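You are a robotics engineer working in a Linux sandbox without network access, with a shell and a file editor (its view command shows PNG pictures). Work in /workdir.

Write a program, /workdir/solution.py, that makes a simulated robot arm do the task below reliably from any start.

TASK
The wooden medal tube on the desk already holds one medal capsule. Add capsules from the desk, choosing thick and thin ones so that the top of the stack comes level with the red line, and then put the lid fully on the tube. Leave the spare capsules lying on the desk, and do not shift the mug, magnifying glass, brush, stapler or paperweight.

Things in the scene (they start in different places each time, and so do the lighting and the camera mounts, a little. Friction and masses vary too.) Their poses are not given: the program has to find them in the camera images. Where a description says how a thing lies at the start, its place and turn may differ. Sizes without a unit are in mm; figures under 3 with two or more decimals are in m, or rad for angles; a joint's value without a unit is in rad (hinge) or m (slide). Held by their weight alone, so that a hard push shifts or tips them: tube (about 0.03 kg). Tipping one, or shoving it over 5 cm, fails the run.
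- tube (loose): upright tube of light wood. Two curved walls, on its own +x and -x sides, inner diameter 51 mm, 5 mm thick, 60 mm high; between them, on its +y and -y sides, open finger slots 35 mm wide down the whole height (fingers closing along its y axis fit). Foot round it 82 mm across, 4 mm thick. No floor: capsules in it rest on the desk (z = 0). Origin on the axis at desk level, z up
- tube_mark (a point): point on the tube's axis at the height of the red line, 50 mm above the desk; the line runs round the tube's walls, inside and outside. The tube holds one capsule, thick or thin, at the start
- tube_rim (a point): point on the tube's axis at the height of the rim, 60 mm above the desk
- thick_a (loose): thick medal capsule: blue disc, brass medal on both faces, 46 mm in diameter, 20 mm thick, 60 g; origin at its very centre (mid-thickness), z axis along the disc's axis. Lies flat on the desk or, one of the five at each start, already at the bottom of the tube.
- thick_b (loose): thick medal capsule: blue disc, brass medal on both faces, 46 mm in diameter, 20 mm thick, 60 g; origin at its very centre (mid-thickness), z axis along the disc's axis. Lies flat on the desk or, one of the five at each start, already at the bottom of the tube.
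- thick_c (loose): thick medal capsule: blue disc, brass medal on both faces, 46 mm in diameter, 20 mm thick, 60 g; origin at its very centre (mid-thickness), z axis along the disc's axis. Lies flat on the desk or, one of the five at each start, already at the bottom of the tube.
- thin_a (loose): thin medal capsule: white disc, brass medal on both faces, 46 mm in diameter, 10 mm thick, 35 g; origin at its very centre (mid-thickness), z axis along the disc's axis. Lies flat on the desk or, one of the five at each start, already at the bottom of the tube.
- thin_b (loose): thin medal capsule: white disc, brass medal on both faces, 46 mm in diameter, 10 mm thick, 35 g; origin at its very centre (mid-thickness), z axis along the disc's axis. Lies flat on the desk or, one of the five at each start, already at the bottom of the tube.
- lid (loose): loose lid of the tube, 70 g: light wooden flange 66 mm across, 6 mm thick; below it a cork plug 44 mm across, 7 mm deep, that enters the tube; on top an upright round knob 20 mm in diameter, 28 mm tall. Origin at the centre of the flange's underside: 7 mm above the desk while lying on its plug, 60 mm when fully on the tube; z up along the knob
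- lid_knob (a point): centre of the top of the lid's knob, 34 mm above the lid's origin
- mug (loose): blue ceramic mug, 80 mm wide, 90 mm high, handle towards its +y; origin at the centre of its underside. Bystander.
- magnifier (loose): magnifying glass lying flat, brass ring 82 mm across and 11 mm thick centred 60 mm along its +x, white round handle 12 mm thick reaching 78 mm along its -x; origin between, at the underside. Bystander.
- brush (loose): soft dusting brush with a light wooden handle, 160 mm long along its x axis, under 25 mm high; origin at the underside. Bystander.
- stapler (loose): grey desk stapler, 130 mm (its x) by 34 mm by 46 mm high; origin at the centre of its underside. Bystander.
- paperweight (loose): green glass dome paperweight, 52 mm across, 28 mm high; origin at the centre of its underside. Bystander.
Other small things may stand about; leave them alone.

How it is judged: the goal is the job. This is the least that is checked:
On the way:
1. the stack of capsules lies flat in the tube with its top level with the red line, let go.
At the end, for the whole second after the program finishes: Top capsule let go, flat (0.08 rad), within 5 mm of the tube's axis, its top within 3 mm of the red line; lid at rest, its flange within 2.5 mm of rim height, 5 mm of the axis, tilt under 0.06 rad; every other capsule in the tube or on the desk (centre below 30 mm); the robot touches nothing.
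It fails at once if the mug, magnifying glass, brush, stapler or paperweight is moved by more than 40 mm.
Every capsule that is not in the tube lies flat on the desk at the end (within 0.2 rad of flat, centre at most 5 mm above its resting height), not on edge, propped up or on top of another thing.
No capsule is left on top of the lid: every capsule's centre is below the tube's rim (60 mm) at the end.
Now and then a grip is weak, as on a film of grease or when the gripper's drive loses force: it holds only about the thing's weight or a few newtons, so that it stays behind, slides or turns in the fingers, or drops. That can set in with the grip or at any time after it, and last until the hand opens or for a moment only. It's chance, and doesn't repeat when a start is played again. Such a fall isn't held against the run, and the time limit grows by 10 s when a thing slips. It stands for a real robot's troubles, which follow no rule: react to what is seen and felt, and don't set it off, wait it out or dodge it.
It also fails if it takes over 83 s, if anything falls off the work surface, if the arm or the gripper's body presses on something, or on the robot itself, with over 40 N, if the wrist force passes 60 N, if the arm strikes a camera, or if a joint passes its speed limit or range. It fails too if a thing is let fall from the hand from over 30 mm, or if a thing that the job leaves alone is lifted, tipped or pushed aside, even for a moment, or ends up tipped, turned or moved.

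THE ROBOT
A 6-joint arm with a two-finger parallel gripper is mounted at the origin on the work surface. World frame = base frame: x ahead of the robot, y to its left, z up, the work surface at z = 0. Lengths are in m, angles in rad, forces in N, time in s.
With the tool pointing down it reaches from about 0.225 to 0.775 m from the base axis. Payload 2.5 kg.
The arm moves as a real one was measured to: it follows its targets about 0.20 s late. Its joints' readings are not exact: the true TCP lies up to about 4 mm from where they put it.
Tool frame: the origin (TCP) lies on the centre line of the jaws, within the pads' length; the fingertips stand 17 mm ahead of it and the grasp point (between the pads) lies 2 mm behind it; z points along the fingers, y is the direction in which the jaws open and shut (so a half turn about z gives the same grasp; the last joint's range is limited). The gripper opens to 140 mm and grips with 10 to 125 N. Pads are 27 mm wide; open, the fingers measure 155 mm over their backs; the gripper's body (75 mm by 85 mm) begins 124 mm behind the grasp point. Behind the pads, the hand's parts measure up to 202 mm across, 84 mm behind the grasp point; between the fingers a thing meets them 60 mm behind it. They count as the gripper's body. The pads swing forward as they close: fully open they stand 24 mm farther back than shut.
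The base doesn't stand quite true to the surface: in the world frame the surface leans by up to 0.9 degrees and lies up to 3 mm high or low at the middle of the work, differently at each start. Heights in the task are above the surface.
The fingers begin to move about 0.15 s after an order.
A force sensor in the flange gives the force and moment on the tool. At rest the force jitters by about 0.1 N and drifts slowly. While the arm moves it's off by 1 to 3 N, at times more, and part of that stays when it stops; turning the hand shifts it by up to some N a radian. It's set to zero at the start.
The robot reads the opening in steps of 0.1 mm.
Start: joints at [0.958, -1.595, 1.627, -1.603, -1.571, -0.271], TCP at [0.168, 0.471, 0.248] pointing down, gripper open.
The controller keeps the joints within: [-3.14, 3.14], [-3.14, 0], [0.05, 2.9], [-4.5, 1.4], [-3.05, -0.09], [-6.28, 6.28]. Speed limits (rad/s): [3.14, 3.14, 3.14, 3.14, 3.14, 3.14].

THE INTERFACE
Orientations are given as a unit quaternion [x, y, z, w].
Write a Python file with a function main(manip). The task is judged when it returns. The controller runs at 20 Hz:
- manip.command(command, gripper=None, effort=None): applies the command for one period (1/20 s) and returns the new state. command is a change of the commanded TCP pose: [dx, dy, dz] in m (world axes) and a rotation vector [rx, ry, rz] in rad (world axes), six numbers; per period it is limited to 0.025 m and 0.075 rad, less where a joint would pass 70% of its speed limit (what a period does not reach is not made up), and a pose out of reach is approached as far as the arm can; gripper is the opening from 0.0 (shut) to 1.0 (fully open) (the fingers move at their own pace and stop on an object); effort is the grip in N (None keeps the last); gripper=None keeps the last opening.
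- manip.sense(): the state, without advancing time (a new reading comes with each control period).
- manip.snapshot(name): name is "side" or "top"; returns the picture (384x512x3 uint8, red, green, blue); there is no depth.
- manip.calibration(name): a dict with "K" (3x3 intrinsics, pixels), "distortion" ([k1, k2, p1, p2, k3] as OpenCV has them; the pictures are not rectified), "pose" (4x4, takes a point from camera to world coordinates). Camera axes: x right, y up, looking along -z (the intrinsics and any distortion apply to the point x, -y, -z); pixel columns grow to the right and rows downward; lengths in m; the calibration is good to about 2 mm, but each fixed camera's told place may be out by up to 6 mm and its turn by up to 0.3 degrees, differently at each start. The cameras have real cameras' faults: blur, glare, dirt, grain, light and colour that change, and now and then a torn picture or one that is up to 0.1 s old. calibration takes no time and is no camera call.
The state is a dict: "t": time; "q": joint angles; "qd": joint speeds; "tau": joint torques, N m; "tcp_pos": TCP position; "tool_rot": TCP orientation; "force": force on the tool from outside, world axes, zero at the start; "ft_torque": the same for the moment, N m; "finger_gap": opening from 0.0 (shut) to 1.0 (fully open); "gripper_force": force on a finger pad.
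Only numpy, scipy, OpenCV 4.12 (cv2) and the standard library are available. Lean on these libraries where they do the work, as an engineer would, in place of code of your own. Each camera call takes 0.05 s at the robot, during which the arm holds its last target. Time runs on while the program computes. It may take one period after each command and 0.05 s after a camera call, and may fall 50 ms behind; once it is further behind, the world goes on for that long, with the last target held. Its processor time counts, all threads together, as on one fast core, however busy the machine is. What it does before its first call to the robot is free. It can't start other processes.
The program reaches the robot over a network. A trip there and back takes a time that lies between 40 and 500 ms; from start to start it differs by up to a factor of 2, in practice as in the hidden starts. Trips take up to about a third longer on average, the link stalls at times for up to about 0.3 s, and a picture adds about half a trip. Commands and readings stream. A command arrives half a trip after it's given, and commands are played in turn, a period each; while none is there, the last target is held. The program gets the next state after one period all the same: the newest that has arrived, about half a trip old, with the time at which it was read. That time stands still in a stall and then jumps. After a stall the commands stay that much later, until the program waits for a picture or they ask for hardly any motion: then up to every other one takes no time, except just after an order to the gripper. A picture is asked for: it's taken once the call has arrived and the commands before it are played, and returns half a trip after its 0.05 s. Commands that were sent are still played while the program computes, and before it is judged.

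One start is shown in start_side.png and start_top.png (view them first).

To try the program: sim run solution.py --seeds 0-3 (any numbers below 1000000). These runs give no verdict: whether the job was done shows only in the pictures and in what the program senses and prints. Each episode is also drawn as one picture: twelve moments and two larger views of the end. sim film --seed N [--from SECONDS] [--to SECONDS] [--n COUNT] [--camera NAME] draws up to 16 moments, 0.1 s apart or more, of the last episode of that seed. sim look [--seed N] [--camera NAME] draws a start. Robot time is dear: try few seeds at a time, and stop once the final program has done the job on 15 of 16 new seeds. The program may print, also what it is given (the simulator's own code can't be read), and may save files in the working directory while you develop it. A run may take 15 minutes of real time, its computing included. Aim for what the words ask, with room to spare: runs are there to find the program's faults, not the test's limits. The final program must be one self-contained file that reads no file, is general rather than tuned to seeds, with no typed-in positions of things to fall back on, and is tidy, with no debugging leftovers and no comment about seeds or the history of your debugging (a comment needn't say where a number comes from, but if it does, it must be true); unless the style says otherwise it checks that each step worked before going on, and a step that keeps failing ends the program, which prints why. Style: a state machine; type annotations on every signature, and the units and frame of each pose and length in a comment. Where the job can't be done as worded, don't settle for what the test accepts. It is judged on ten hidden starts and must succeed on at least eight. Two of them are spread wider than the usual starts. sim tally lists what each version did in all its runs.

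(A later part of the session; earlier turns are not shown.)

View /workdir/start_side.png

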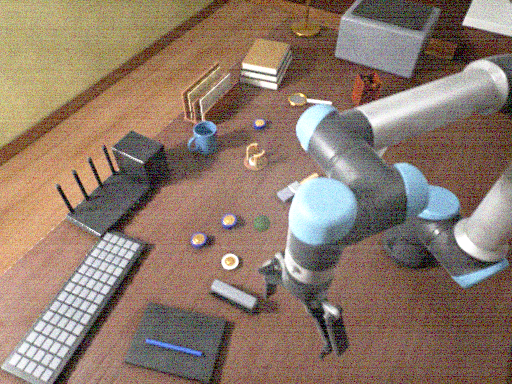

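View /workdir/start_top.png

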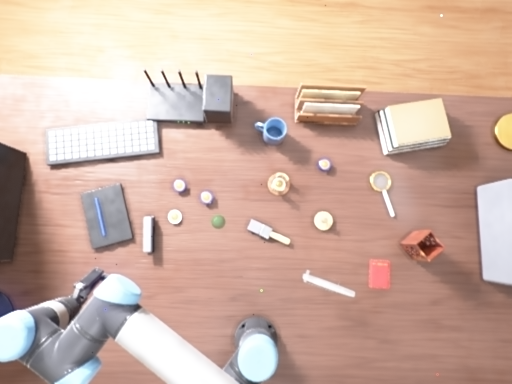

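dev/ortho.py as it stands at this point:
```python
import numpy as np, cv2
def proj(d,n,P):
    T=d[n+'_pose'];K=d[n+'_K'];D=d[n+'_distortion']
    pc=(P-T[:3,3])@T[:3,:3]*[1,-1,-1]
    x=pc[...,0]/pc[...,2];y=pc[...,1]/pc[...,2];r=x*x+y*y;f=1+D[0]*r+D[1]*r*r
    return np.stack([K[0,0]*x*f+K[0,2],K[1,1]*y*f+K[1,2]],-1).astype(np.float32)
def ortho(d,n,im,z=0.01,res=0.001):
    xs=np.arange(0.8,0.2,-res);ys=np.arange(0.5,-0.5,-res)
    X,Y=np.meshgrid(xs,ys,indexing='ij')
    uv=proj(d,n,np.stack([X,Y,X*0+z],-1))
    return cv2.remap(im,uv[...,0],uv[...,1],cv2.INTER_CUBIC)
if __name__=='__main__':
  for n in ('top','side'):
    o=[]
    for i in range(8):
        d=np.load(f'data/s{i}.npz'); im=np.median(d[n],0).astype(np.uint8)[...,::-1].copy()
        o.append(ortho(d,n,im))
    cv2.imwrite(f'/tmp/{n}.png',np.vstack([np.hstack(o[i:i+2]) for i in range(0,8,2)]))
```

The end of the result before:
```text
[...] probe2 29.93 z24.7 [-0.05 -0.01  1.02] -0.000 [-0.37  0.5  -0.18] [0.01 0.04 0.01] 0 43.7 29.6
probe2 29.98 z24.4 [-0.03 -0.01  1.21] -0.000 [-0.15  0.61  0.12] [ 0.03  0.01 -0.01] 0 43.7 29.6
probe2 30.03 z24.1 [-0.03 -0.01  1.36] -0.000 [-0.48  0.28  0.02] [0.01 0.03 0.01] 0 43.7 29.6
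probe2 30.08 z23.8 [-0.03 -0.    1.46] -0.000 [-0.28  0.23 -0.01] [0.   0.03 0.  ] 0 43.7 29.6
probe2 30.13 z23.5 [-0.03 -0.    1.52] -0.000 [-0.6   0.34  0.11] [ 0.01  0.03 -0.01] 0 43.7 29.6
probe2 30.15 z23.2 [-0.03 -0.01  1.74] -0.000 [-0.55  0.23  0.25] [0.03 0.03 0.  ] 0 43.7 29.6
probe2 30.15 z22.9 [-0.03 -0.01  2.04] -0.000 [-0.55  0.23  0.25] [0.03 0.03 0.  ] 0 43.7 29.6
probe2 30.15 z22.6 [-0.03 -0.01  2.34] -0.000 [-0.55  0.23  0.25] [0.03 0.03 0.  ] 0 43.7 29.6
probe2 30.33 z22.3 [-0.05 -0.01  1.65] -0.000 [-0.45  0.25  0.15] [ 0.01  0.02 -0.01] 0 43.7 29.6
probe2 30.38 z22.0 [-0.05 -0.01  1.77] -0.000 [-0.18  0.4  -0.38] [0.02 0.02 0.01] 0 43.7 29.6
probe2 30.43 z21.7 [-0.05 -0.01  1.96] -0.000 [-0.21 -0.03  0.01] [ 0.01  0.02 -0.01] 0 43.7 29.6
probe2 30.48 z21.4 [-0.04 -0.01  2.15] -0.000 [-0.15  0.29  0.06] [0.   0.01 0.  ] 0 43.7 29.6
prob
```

```bash
cd /workdir; grep -A200 probe2 /tmp/log.txt | tail -62 | head -44; python3 -c "
import pickle,numpy as np,cv2
L,I=pickle.load(open('data/mech.pk','rb'))
o=np.vstack([np.hstack(I[k]) for k in I])[...,::-1]
cv2.imwrite('/tmp/a.png',cv2.resize(o,None,fx=1.7,fy=1.7,interpolation=cv2.INTER_CUBIC))"
```

View /workdir/pics/film_9_0.png

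View /tmp/a.png

```text
probe2 30.82 z19.3 [-0.04 -0.01  2.61] -0.000 [-0.26  0.23  0.34] [ 0.02  0.01 -0.  ] 0 43.7 29.6
probe2 30.88 z19.0 [-0.04 -0.01  2.57] -0.000 [-0.47  0.18  0.43] [ 0.01  0.04 -0.  ] 0 43.7 29.6
probe2 30.93 z18.7 [-0.04 -0.    2.57] -0.000 [-0.49  0.14  0.36] [0.01 0.03 0.  ] 0 43.7 29.6
probe2 30.98 z18.4 [-0.04 -0.01  2.62] -0.000 [-0.72 -0.01  0.32] [ 0.02  0.04 -0.  ] 0 43.7 29.6
probe2 31.02 z18.1 [-0.04 -0.01  2.62] -0.000 [-0.31  0.07 -0.01] [0.01 0.03 0.  ] 0 43.7 29.6
probe2 31.07 z17.8 [-0.04 -0.01  2.62] -0.000 [-0.61 -0.04  0.15] [0.01 0.02 0.  ] 0 43.7 29.6
probe2 31.13 z17.5 [-0.04 -0.01  2.58] -0.000 [-0.44 -0.01  0.21] [0.02 0.01 0.  ] 0 43.7 29.6
probe2 31.18 z17.2 [-0.04 -0.    2.62] -0.000 [-0.29  0.34  0.1 ] [0.01 0.01 0.01] 0 43.7 29.6
probe2 31.23 z16.9 [-0.04 -0.01  2.62] -0.000 [-0.09  0.17  0.15] [0.03 0.03 0.  ] 0 43.7 29.6
probe2 31.28 z16.6 [-0.04 -0.01  2.57] -0.000 [-0.17  0.38 -0.13] [ 0.02  0.02 -0.01] 0 43.7 29.6
probe2 31.33 z16.3 [-0.04 -0.01  2.57] -0.000 [-0.22  0.2   0.19] [0.   0.02 0.  ] 0 43.7 29.6
probe2 31.38 z16.0 [-0.04 -0.01  2.57] -0.000 [-0.28  0.3  -0.06] [ 0.01  0.   -0.  ] 0 43.7 29.6
probe2 31.43 z15.7 [-0.04 -0.01  2.62] -0.000 [-0.35 -0.08 -0.06] [ 0.    0.02 -0.01] 0 43.7 29.6
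probe2 31.48 z15.4 [-0.04 -0.01  2.62] -0.000 [-0.36  0.2   0.21] [-0.01  0.04  0.01] 0 43.7 29.7
probe2 31.52 z15.1 [-0.01  0.01  2.8 ] 0.000 [-3.26 -0.99  7.52] [-0.27  1.2   0.06] 0 43.7 32.7
probe2 31.58 z15.1 [0.02 0.01 2.75] 0.000 [-5.43 -1.75 12.27] [-0.5   1.99  0.08] 0 43.7 34.6
probe2 31.62 z15.1 [0.06 0.01 2.72] 0.000 [-7.01 -2.32 15.97] [-0.67  2.59  0.13] 0 43.7 35.9
probe2 31.68 z15.1 [0.09 0.02 2.66] 0.000 [-8.98 -3.1  20.76] [-0.9   3.42  0.15] 0 43.7 37.6
probe2 31.73 z15.1 [0.1  0.03 2.62] 0.000 [-10.48  -3.8   24.03] [-1.05  4.    0.16] 0 43.7 38.7
probe2 31.77 z15.1 [0.13 0.04 2.59] 0.000 [-11.86  -4.14  27.57] [-1.21  4.58  0.21] 0 43.7 39.9
probe2 31.82 z15.1 [0.16 0.04 2.55] 0.000 [-13.59  -4.96  31.9 ] [-1.42  5.29  0.25] 0 43.7 41.2
probe2 31.82 z15.1 [0.16 0.04 2.55] 0.000 [-13.59  -4.96  31.9 ] [-1.42  5.29  0.25] 0 43.7 41.2
probe2 31.82 z15.1 [0.16 0.04 2.55] 0.000 [-13.59  -4.96  31.9 ] [-1.42  5.29  0.25] 0 43.7 41.2
probe2 31.82 z15.1 [0.16 0.04 2.55] 0.000 [-13.59  -4.96  31.9 ] [-1.42  5.29  0.25] 0 43.7 41.2
probe2 32.02 z15.1 [0.21 0.06 2.48] 0.000 [-17.28  -6.31  39.3 ] [-1.82  6.68  0.3 ] 0 43.7 43.6
probe2 32.08 z15.1 [0.22 0.06 2.48] 0.000 [-17.4   -6.38  39.68] [-1.84  6.77  0.3 ] 0 43.7 43.7
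probe2 32.13 z15.1 [0.22 0.06 2.48] 0.000 [-17.64  -6.45  40.07] [-1.86  6.81  0.31] 0 43.7 43.8
rel 32.23 z15.1 [0.22 0.05 2.47] 0.000 [-17.81  -6.47  40.29] [-1.88  6.85  0.31] 0.46 43.7 43.9
rel 32.33 z15.1 [0.23 0.05 2.47] 0.000 [-17.83  -6.53  40.41] [-1.87  6.87  0.31] 0.46 43.7 43.9
rel 32.42 z15.1 [ 0.66 -0.11  2.15] 0.000 [ 6.04 -0.41  6.47] [-0.24 -1.61 -0.02] 0.46 49.5 2.2
rel 32.52 z15.1 [ 0.29 -0.03  0.47] -0.000 [ 1.06 -0.9   2.72] [-0.22 -0.44 -0.01] 0.46 64.4 1.0
rel 32.62 z15.1 [ 0.37 -0.06  0.45] -0.000 [-0.08 -0.95  4.22] [-0.24 -0.04  0.04] 0.46 64.4 2.1
rel 32.73 z15.1 [ 0.37 -0.06  0.45] -0.000 [ 0.   -1.02  4.58] [-0.26 -0.03  0.02] 0.46 64.4 2.1
rel 32.83 z15.1 [ 0.37 -0.06  0.45] -0.000 [-0.05 -1.03  4.41] [-0.24 -0.03  0.04] 0.46 64.4 2.1
rel 32.92 z15.1 [ 0.37 -0.05  0.45] -0.000 [-0.08 -1.09  4.52] [-0.25 -0.02  0.02] 0.46 64.4 2.1
rel 33.03 z17.1 [ 0.37 -0.06 -1.58] -0.000 [-0.06 -1.15  4.51] [-0.26 -0.02  0.01] 0.46 64.4 2.1
rel 33.12 z32.4 [  0.37  -0.06 -16.81] -0.000 [-0.12 -0.92  4.52] [-0.25 -0.02  0.03] 0.46 64.4 2.1
rel 33.23 z58.0 [  0.03  -0.05 -42.07] -0.000 [-0.09  0.09 -0.88] [0.01 0.04 0.  ] 0.46 64.4 0.0
rel 33.33 z85.9 [ -0.29  -0.09 -63.49] -0.000 [-0.18  0.18 -1.62] [0.01 0.02 0.01] 0.46 64.4 0.0
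rel 33.43 z107.2 [ -0.08  -0.03 -69.16] -0.000 [-0.72  0.06 -0.57] [ 0.    0.03 -0.  ] 0.46 64.4 0.0
rel 33.52 z115.1 [  0.38   0.08 -56.56] -0.000 [-1.18  0.2  -0.26] [-0.    0.02  0.  ] 0.46 64.4 0.0
rel 33.63 z115.8 [  3.08  -0.9  -31.85] 0.000 [0.51 0.32 0.28] [ 0.    0.01 -0.  ] 0.46 64.4 0.0
rel 33.73 z117.8 [  9.88  -4.1  -17.67] -0.000 [-1.09  0.53  0.91] [ 0.01  0.01 -0.01] 0.46 64.4 0.0
rel 33.83 z121.1 [ 19.72  -9.02 -11.15] -0.000 [ 0.73 -0.22  0.19] [-0.03 -0.04 -0.  ] 0.46 64.4 0.0
```

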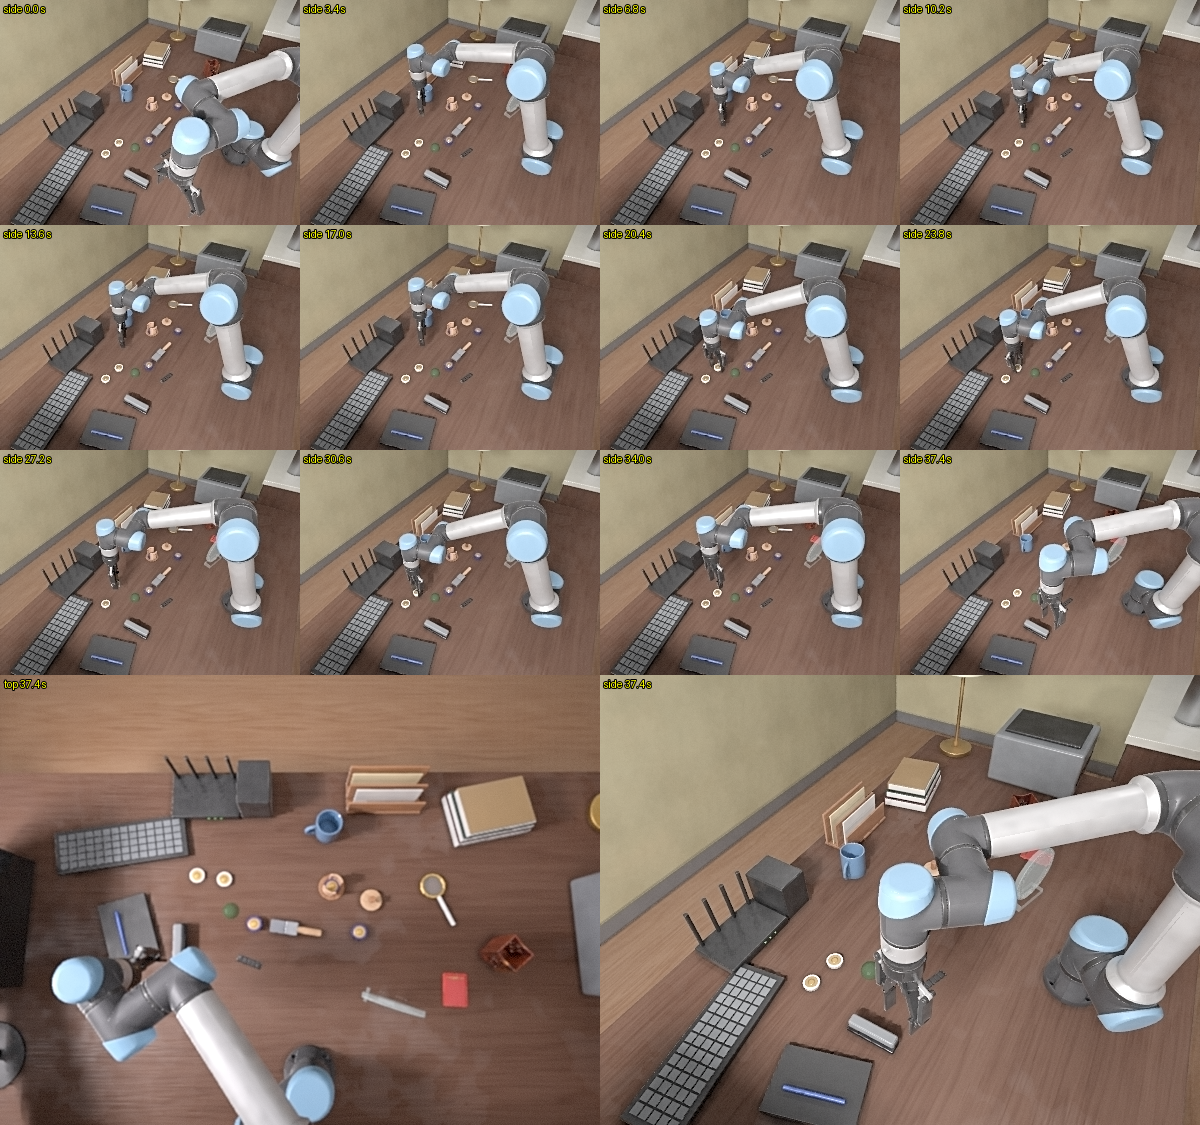

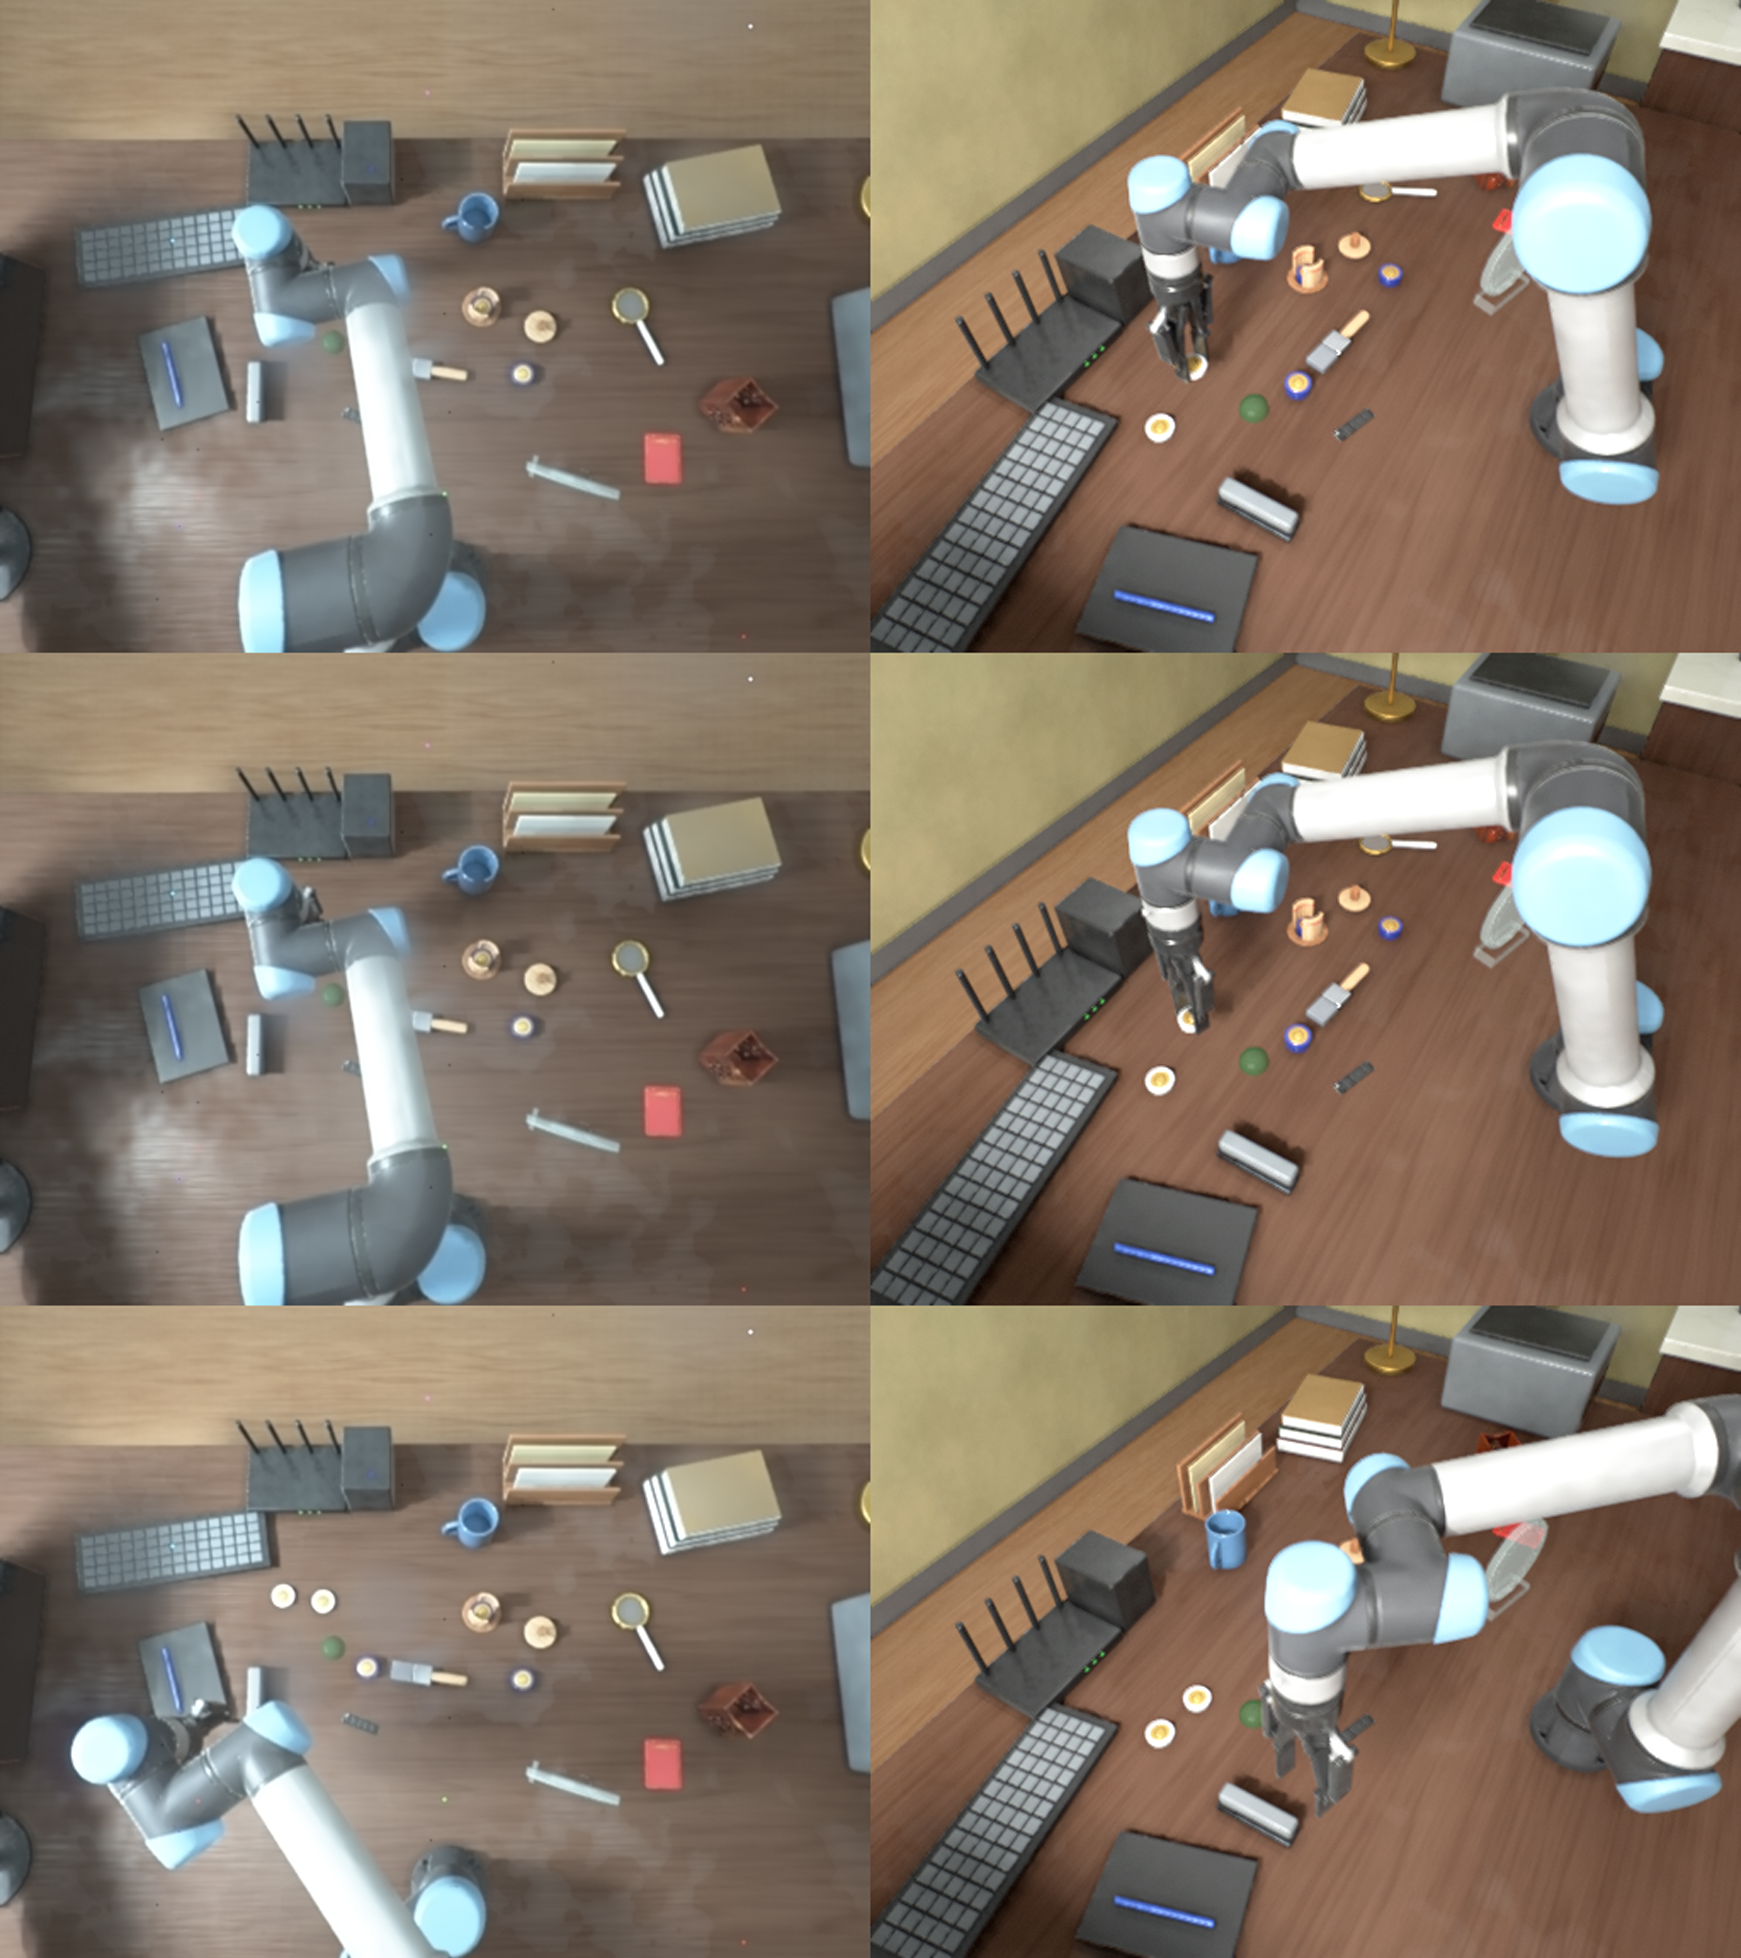

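```bash
cd /workdir; cat > dev/zoom.py <<'E'
import numpy as np,cv2,sys
sys.path.insert(0,'dev')
from ortho import proj
T=[(.563,-.075),(.602,.011),(.493,-.025),(.563,-.114),(.665,-.023),(.588,-.057),(.56,.016),(.522,-.016)]
rows=[]
for n in('top','side'):
  o=[]
  for i in range(8):
    d=np.load(f'data/s{i}.npz'); im=d[n].mean(0).astype(np.uint8)[...,::-1].copy()
    u,v=proj(d,n,np.array([*T[i],0.025])).astype(int)
    o.append(cv2.resize(im[v-22:v+22,u-22:u+22],None,fx=10,fy=10,interpolation=cv2.INTER_CUBIC))
  rows+=[np.hstack(o[:4]),np.hstack(o[4:])]
cv2.imwrite('/tmp/a.png',np.vstack(rows))
E
python3 dev/zoom.py; mkdir -p data/look; time (for s in $(seq 100 139); do sim look --seed $s --camera top >/dev/null; mv pics/look_*.png /tmp/ 2>/dev/null; f=$(ls -t /tmp/look_*.png|head -1); cp $f data/look/t$s.png; done); ls data/look | wc -l; sim tally
```

View /tmp/a.png

```text
40
version 1, dev/collect.py: 8 runs, on seeds 0-7; peak wrist force 0 N, highest fall 0 mm, largest shift of a thing to be left alone 0 mm
version 2, dev/mech.py: 1 runs, on seeds 0; peak wrist force 44 N, highest fall 0 mm, largest shift of a thing to be left alone 0 mm
The program as it stands hasn't run.

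real	2m48.531s
user	0m1.578s
sys	0m0.627s
```

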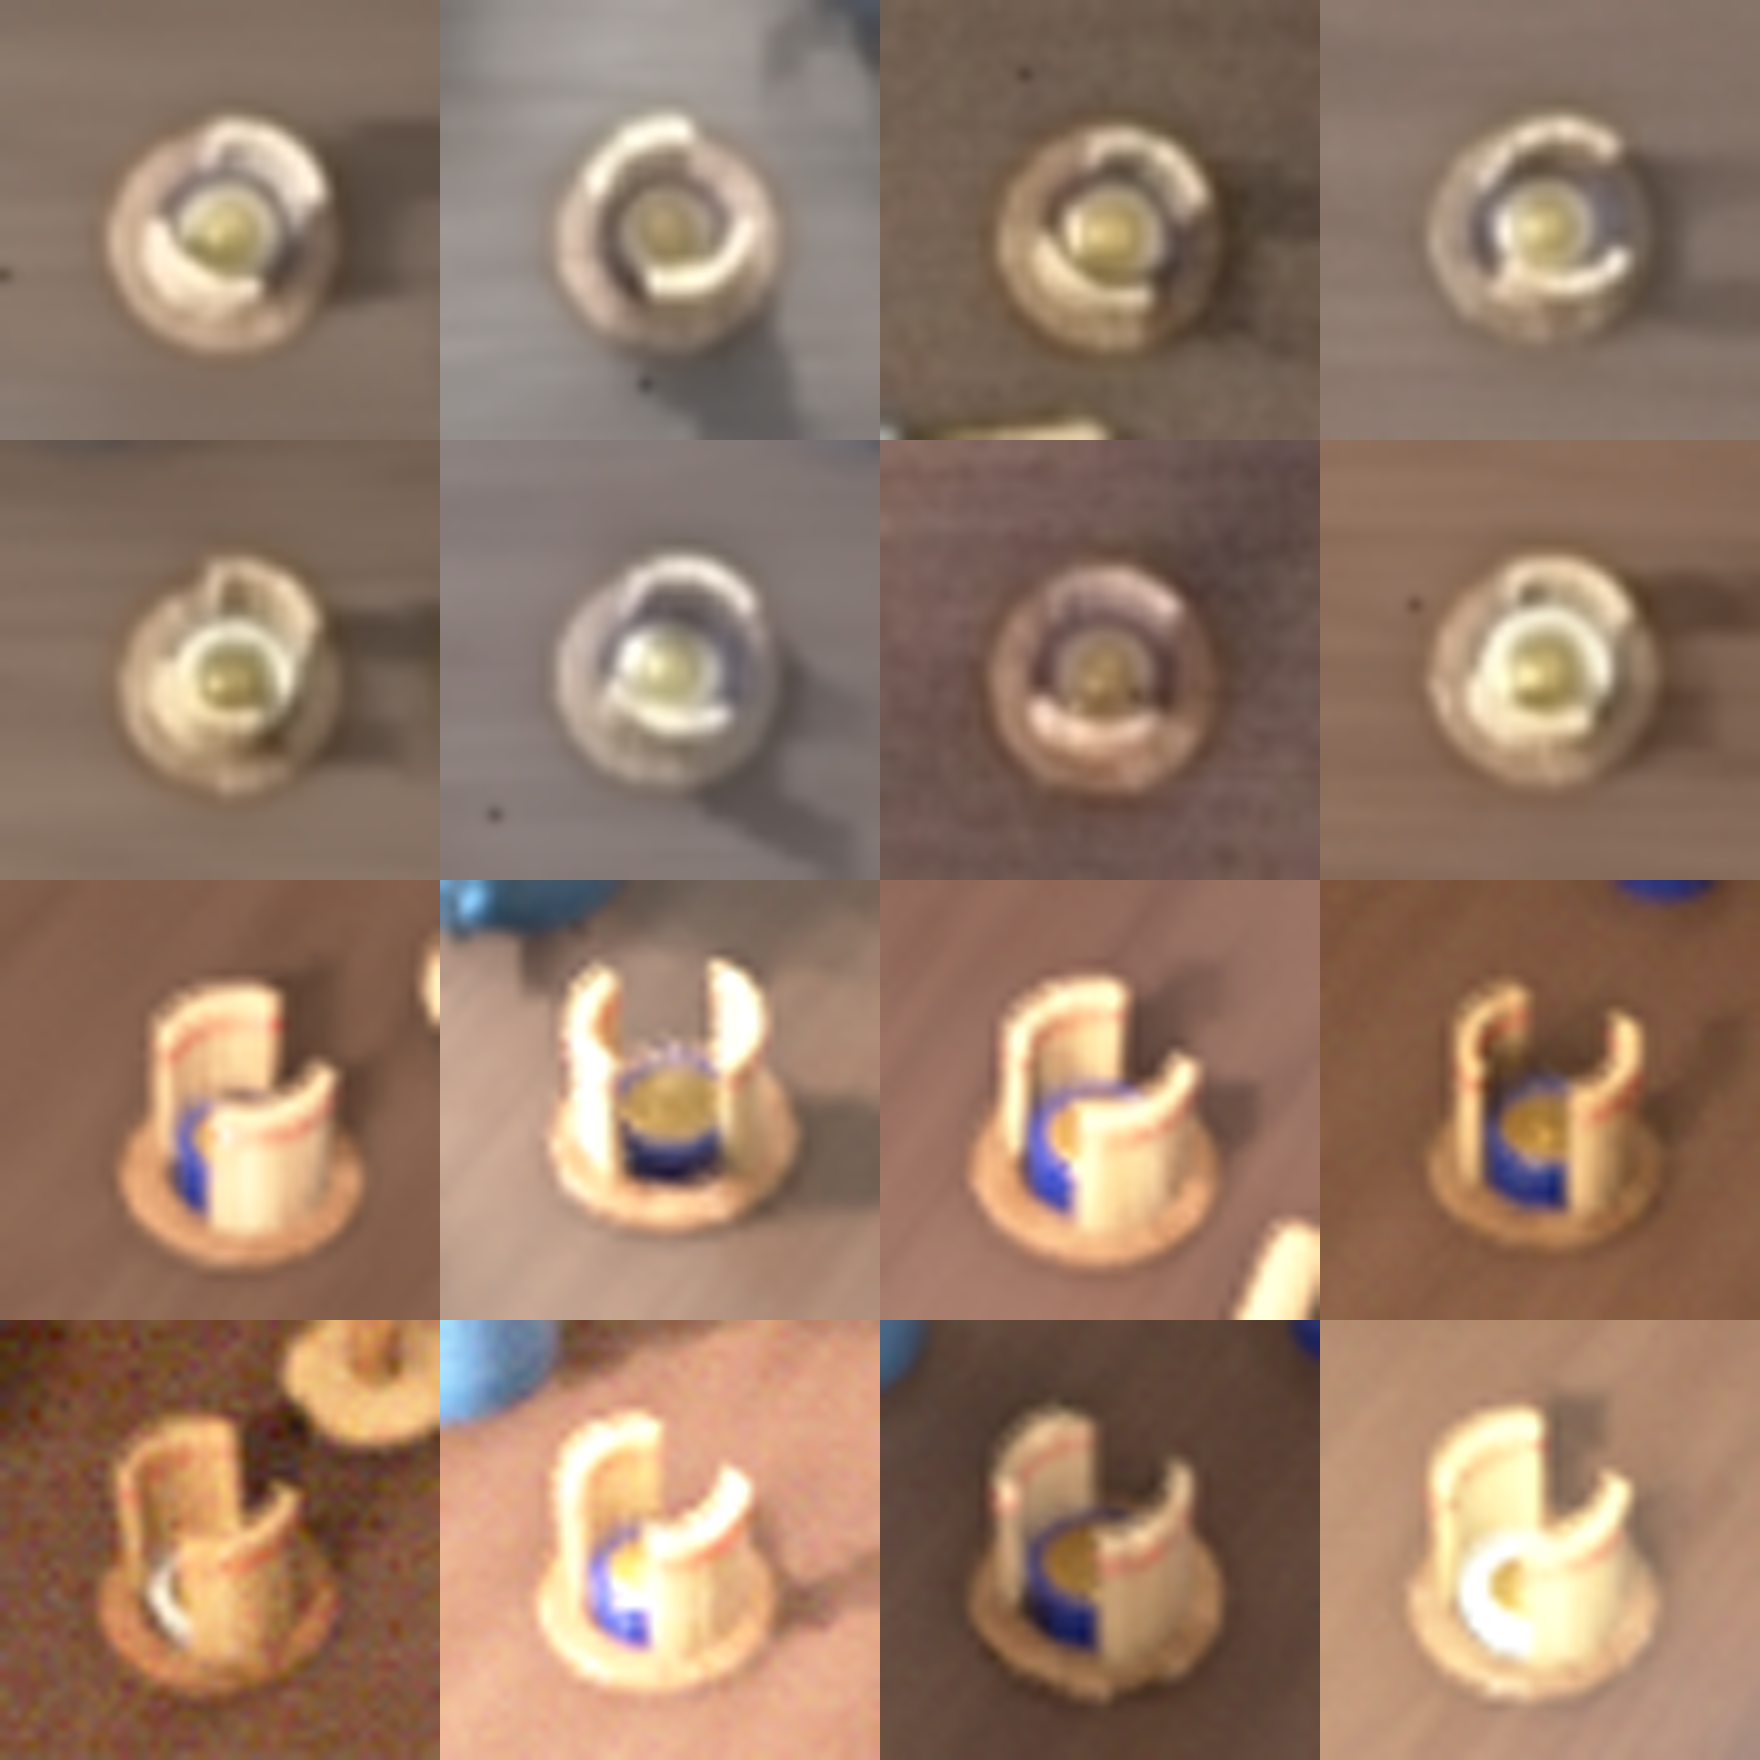

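```bash
cd /workdir; python3 -c "
import cv2,numpy as np
o=[cv2.resize(cv2.imread(f'data/look/t{s}.png')[95:300,110:430],None,fx=1.25,fy=1.25,interpolation=cv2.INTER_CUBIC) for s in range(100,140)]
cv2.imwrite('/tmp/a.png',np.vstack([np.hstack(o[i:i+5]) for i in range(0,40,5)]))"
```

View /tmp/a.png

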